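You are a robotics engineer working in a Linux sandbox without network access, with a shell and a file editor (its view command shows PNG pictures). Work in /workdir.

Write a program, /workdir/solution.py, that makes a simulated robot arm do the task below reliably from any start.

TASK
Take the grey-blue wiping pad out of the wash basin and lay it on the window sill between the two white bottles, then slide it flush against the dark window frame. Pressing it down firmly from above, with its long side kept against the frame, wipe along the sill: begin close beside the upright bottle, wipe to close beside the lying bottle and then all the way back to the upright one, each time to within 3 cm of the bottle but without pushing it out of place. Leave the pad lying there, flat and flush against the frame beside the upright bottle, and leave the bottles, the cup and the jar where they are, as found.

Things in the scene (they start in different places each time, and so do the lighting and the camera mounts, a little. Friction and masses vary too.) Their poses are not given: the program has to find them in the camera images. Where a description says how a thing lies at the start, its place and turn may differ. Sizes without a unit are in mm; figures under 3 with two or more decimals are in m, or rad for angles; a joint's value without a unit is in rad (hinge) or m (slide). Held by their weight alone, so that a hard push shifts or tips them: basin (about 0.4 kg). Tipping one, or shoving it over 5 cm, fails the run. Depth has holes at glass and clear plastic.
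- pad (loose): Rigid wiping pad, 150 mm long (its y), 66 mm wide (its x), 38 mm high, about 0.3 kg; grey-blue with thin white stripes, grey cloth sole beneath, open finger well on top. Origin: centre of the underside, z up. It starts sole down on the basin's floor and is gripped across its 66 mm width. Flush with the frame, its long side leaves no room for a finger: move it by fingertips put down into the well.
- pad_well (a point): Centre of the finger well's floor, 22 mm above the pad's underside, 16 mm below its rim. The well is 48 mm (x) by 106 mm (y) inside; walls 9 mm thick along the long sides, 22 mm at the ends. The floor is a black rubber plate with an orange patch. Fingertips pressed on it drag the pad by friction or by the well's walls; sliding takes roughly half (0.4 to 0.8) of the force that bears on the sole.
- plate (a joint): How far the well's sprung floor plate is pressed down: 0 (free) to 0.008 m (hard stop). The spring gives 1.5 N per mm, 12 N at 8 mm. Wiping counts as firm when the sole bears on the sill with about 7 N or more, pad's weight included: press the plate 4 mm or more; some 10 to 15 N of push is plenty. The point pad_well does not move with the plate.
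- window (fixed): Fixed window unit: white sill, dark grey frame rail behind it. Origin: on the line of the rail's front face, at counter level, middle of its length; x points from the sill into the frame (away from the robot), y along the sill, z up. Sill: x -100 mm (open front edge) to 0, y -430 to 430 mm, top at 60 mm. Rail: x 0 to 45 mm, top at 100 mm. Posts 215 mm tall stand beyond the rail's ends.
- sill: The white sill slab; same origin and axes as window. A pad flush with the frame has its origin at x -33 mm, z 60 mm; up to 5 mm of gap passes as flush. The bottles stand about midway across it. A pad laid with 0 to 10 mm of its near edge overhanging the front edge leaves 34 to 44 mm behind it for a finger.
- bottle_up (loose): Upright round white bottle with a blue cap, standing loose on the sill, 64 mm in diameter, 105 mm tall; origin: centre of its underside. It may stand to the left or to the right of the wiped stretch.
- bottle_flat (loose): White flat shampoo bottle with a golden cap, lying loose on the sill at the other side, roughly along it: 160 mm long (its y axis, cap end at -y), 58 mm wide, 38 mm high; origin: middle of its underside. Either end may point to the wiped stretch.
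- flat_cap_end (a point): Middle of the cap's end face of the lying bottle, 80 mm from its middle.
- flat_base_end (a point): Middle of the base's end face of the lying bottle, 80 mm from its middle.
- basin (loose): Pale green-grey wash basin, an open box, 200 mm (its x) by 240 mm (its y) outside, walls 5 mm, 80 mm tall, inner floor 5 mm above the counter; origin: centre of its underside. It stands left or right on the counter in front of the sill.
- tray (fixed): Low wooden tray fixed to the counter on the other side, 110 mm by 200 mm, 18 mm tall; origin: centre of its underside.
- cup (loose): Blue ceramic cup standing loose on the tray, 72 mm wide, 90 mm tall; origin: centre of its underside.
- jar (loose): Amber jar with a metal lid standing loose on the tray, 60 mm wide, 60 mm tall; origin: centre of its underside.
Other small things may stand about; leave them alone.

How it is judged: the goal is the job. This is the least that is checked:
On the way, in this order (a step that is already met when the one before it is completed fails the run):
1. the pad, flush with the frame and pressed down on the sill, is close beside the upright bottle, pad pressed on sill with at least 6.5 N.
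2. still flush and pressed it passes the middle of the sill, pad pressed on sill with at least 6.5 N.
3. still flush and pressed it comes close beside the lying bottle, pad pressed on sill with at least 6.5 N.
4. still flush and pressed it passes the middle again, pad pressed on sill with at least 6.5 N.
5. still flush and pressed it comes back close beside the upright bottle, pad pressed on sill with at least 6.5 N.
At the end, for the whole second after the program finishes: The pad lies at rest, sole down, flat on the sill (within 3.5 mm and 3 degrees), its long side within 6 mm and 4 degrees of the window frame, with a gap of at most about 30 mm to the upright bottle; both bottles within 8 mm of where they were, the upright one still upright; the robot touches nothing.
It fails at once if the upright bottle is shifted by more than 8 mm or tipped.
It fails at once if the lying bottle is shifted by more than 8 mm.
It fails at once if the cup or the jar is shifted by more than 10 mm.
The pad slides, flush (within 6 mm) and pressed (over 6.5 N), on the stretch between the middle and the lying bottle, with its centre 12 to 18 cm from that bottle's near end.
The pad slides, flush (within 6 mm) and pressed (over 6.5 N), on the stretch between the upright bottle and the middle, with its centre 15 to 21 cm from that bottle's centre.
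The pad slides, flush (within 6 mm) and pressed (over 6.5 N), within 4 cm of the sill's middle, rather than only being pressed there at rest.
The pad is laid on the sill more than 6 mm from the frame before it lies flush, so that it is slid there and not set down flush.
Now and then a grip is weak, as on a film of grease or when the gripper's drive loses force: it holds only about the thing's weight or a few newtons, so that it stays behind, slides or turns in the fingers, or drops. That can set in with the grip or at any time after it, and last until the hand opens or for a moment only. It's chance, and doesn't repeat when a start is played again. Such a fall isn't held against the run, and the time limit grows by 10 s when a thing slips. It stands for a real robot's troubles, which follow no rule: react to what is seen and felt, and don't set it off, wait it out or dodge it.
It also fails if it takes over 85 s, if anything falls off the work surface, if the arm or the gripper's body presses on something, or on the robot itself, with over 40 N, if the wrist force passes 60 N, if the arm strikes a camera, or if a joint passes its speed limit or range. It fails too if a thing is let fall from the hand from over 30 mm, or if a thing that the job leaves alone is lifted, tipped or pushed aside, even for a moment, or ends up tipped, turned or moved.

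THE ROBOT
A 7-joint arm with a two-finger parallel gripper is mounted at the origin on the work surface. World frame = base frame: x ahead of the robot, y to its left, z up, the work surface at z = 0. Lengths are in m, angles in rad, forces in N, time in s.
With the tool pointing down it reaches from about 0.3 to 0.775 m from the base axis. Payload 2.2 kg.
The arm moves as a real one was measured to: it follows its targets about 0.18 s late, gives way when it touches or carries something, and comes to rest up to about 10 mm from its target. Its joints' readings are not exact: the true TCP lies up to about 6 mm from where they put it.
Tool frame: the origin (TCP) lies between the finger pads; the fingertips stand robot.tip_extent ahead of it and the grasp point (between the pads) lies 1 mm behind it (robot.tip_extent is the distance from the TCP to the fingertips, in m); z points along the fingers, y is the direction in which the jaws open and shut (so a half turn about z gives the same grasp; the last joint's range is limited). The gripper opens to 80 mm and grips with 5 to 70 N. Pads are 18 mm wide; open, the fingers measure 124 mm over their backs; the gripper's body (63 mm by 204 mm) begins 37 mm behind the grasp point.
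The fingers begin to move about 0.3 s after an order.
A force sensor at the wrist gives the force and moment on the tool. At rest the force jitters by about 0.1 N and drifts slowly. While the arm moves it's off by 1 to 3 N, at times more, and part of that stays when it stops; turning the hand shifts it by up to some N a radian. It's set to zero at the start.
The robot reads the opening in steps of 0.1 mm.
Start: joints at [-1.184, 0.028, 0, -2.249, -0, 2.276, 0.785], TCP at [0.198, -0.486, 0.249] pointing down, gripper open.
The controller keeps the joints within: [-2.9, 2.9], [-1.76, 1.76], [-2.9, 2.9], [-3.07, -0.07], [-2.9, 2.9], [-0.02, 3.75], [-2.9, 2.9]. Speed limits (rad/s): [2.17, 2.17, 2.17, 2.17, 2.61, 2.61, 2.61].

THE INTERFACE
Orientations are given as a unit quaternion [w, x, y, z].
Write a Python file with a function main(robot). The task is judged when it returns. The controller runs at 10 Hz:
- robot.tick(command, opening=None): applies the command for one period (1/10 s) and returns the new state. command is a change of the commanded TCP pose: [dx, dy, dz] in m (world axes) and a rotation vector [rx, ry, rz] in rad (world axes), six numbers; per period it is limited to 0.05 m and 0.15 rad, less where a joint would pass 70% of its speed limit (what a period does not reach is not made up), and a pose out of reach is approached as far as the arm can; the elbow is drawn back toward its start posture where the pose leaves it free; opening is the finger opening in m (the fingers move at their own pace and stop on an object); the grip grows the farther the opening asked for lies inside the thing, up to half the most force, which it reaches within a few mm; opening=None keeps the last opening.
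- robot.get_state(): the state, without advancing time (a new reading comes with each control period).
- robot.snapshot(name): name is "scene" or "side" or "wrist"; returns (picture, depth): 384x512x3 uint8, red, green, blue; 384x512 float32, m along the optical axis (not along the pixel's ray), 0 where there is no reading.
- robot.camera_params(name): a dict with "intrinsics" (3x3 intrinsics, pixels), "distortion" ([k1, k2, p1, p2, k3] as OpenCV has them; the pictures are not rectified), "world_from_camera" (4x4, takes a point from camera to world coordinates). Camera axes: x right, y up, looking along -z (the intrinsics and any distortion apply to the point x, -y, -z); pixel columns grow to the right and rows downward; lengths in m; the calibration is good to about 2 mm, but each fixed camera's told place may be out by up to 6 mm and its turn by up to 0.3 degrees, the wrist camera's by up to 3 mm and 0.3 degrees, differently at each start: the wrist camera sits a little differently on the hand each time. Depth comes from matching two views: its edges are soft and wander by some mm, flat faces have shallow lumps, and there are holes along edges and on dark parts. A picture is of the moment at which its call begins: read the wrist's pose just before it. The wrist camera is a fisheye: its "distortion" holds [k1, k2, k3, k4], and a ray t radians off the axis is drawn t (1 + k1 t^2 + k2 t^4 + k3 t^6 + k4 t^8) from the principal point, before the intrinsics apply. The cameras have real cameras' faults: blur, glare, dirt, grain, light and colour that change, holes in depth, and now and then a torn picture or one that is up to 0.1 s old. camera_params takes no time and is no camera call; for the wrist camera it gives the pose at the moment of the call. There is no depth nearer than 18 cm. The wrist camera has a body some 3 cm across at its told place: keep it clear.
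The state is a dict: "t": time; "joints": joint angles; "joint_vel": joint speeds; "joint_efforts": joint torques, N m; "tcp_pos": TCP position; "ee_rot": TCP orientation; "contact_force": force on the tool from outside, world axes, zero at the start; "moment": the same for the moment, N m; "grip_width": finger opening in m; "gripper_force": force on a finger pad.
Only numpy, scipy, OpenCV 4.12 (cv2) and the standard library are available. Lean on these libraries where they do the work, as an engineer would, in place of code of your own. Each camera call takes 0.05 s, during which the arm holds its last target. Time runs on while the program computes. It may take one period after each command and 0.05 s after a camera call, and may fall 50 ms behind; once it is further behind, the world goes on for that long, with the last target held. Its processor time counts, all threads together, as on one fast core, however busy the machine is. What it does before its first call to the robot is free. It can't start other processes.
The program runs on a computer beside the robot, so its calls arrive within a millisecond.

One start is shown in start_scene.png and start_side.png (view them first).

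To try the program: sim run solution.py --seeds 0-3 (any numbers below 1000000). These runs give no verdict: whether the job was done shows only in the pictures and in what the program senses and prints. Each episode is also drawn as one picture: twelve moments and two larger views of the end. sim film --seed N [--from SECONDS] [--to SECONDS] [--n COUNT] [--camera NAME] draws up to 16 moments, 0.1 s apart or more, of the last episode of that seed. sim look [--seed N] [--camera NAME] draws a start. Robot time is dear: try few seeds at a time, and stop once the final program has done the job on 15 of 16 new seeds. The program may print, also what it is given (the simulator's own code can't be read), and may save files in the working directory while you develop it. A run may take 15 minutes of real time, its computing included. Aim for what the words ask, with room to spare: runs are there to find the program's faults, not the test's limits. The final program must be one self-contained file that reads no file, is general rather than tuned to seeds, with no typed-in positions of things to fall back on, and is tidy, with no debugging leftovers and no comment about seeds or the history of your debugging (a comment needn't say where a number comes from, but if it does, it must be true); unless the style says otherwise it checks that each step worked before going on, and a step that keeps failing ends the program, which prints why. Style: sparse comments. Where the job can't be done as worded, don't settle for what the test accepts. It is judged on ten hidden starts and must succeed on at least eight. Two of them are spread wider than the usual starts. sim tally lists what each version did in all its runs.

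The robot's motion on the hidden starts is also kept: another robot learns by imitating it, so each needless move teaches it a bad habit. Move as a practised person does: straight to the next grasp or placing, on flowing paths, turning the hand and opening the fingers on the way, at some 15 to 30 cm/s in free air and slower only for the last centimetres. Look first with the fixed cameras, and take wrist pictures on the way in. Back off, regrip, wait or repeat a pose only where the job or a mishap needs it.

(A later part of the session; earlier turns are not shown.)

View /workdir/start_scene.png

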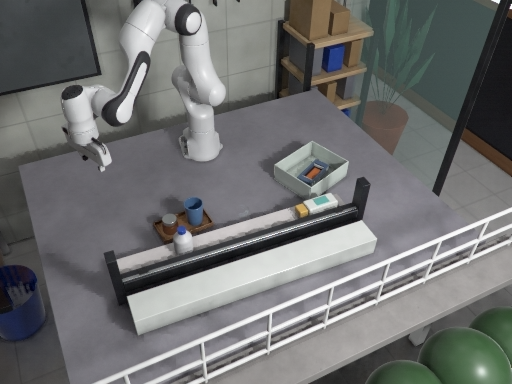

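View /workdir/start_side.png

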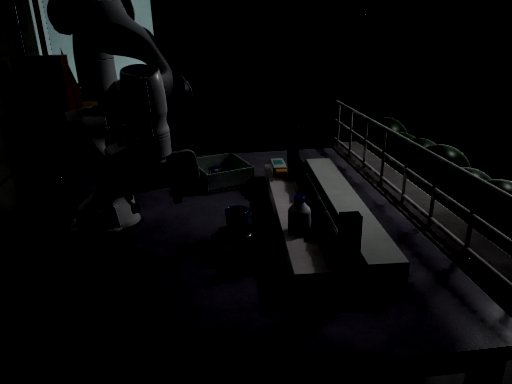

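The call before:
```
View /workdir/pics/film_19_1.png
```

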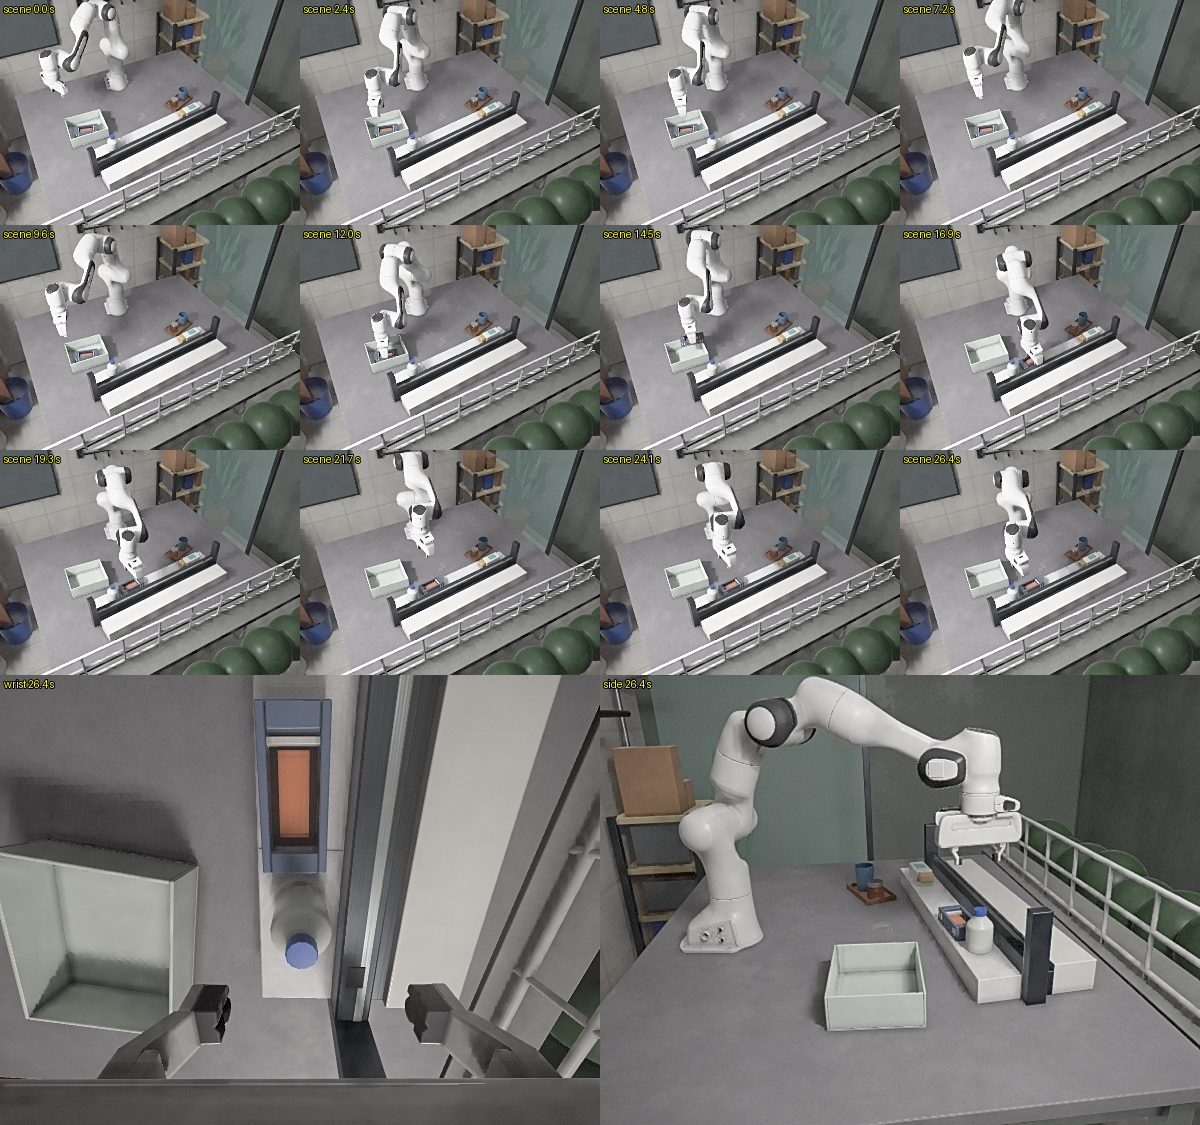

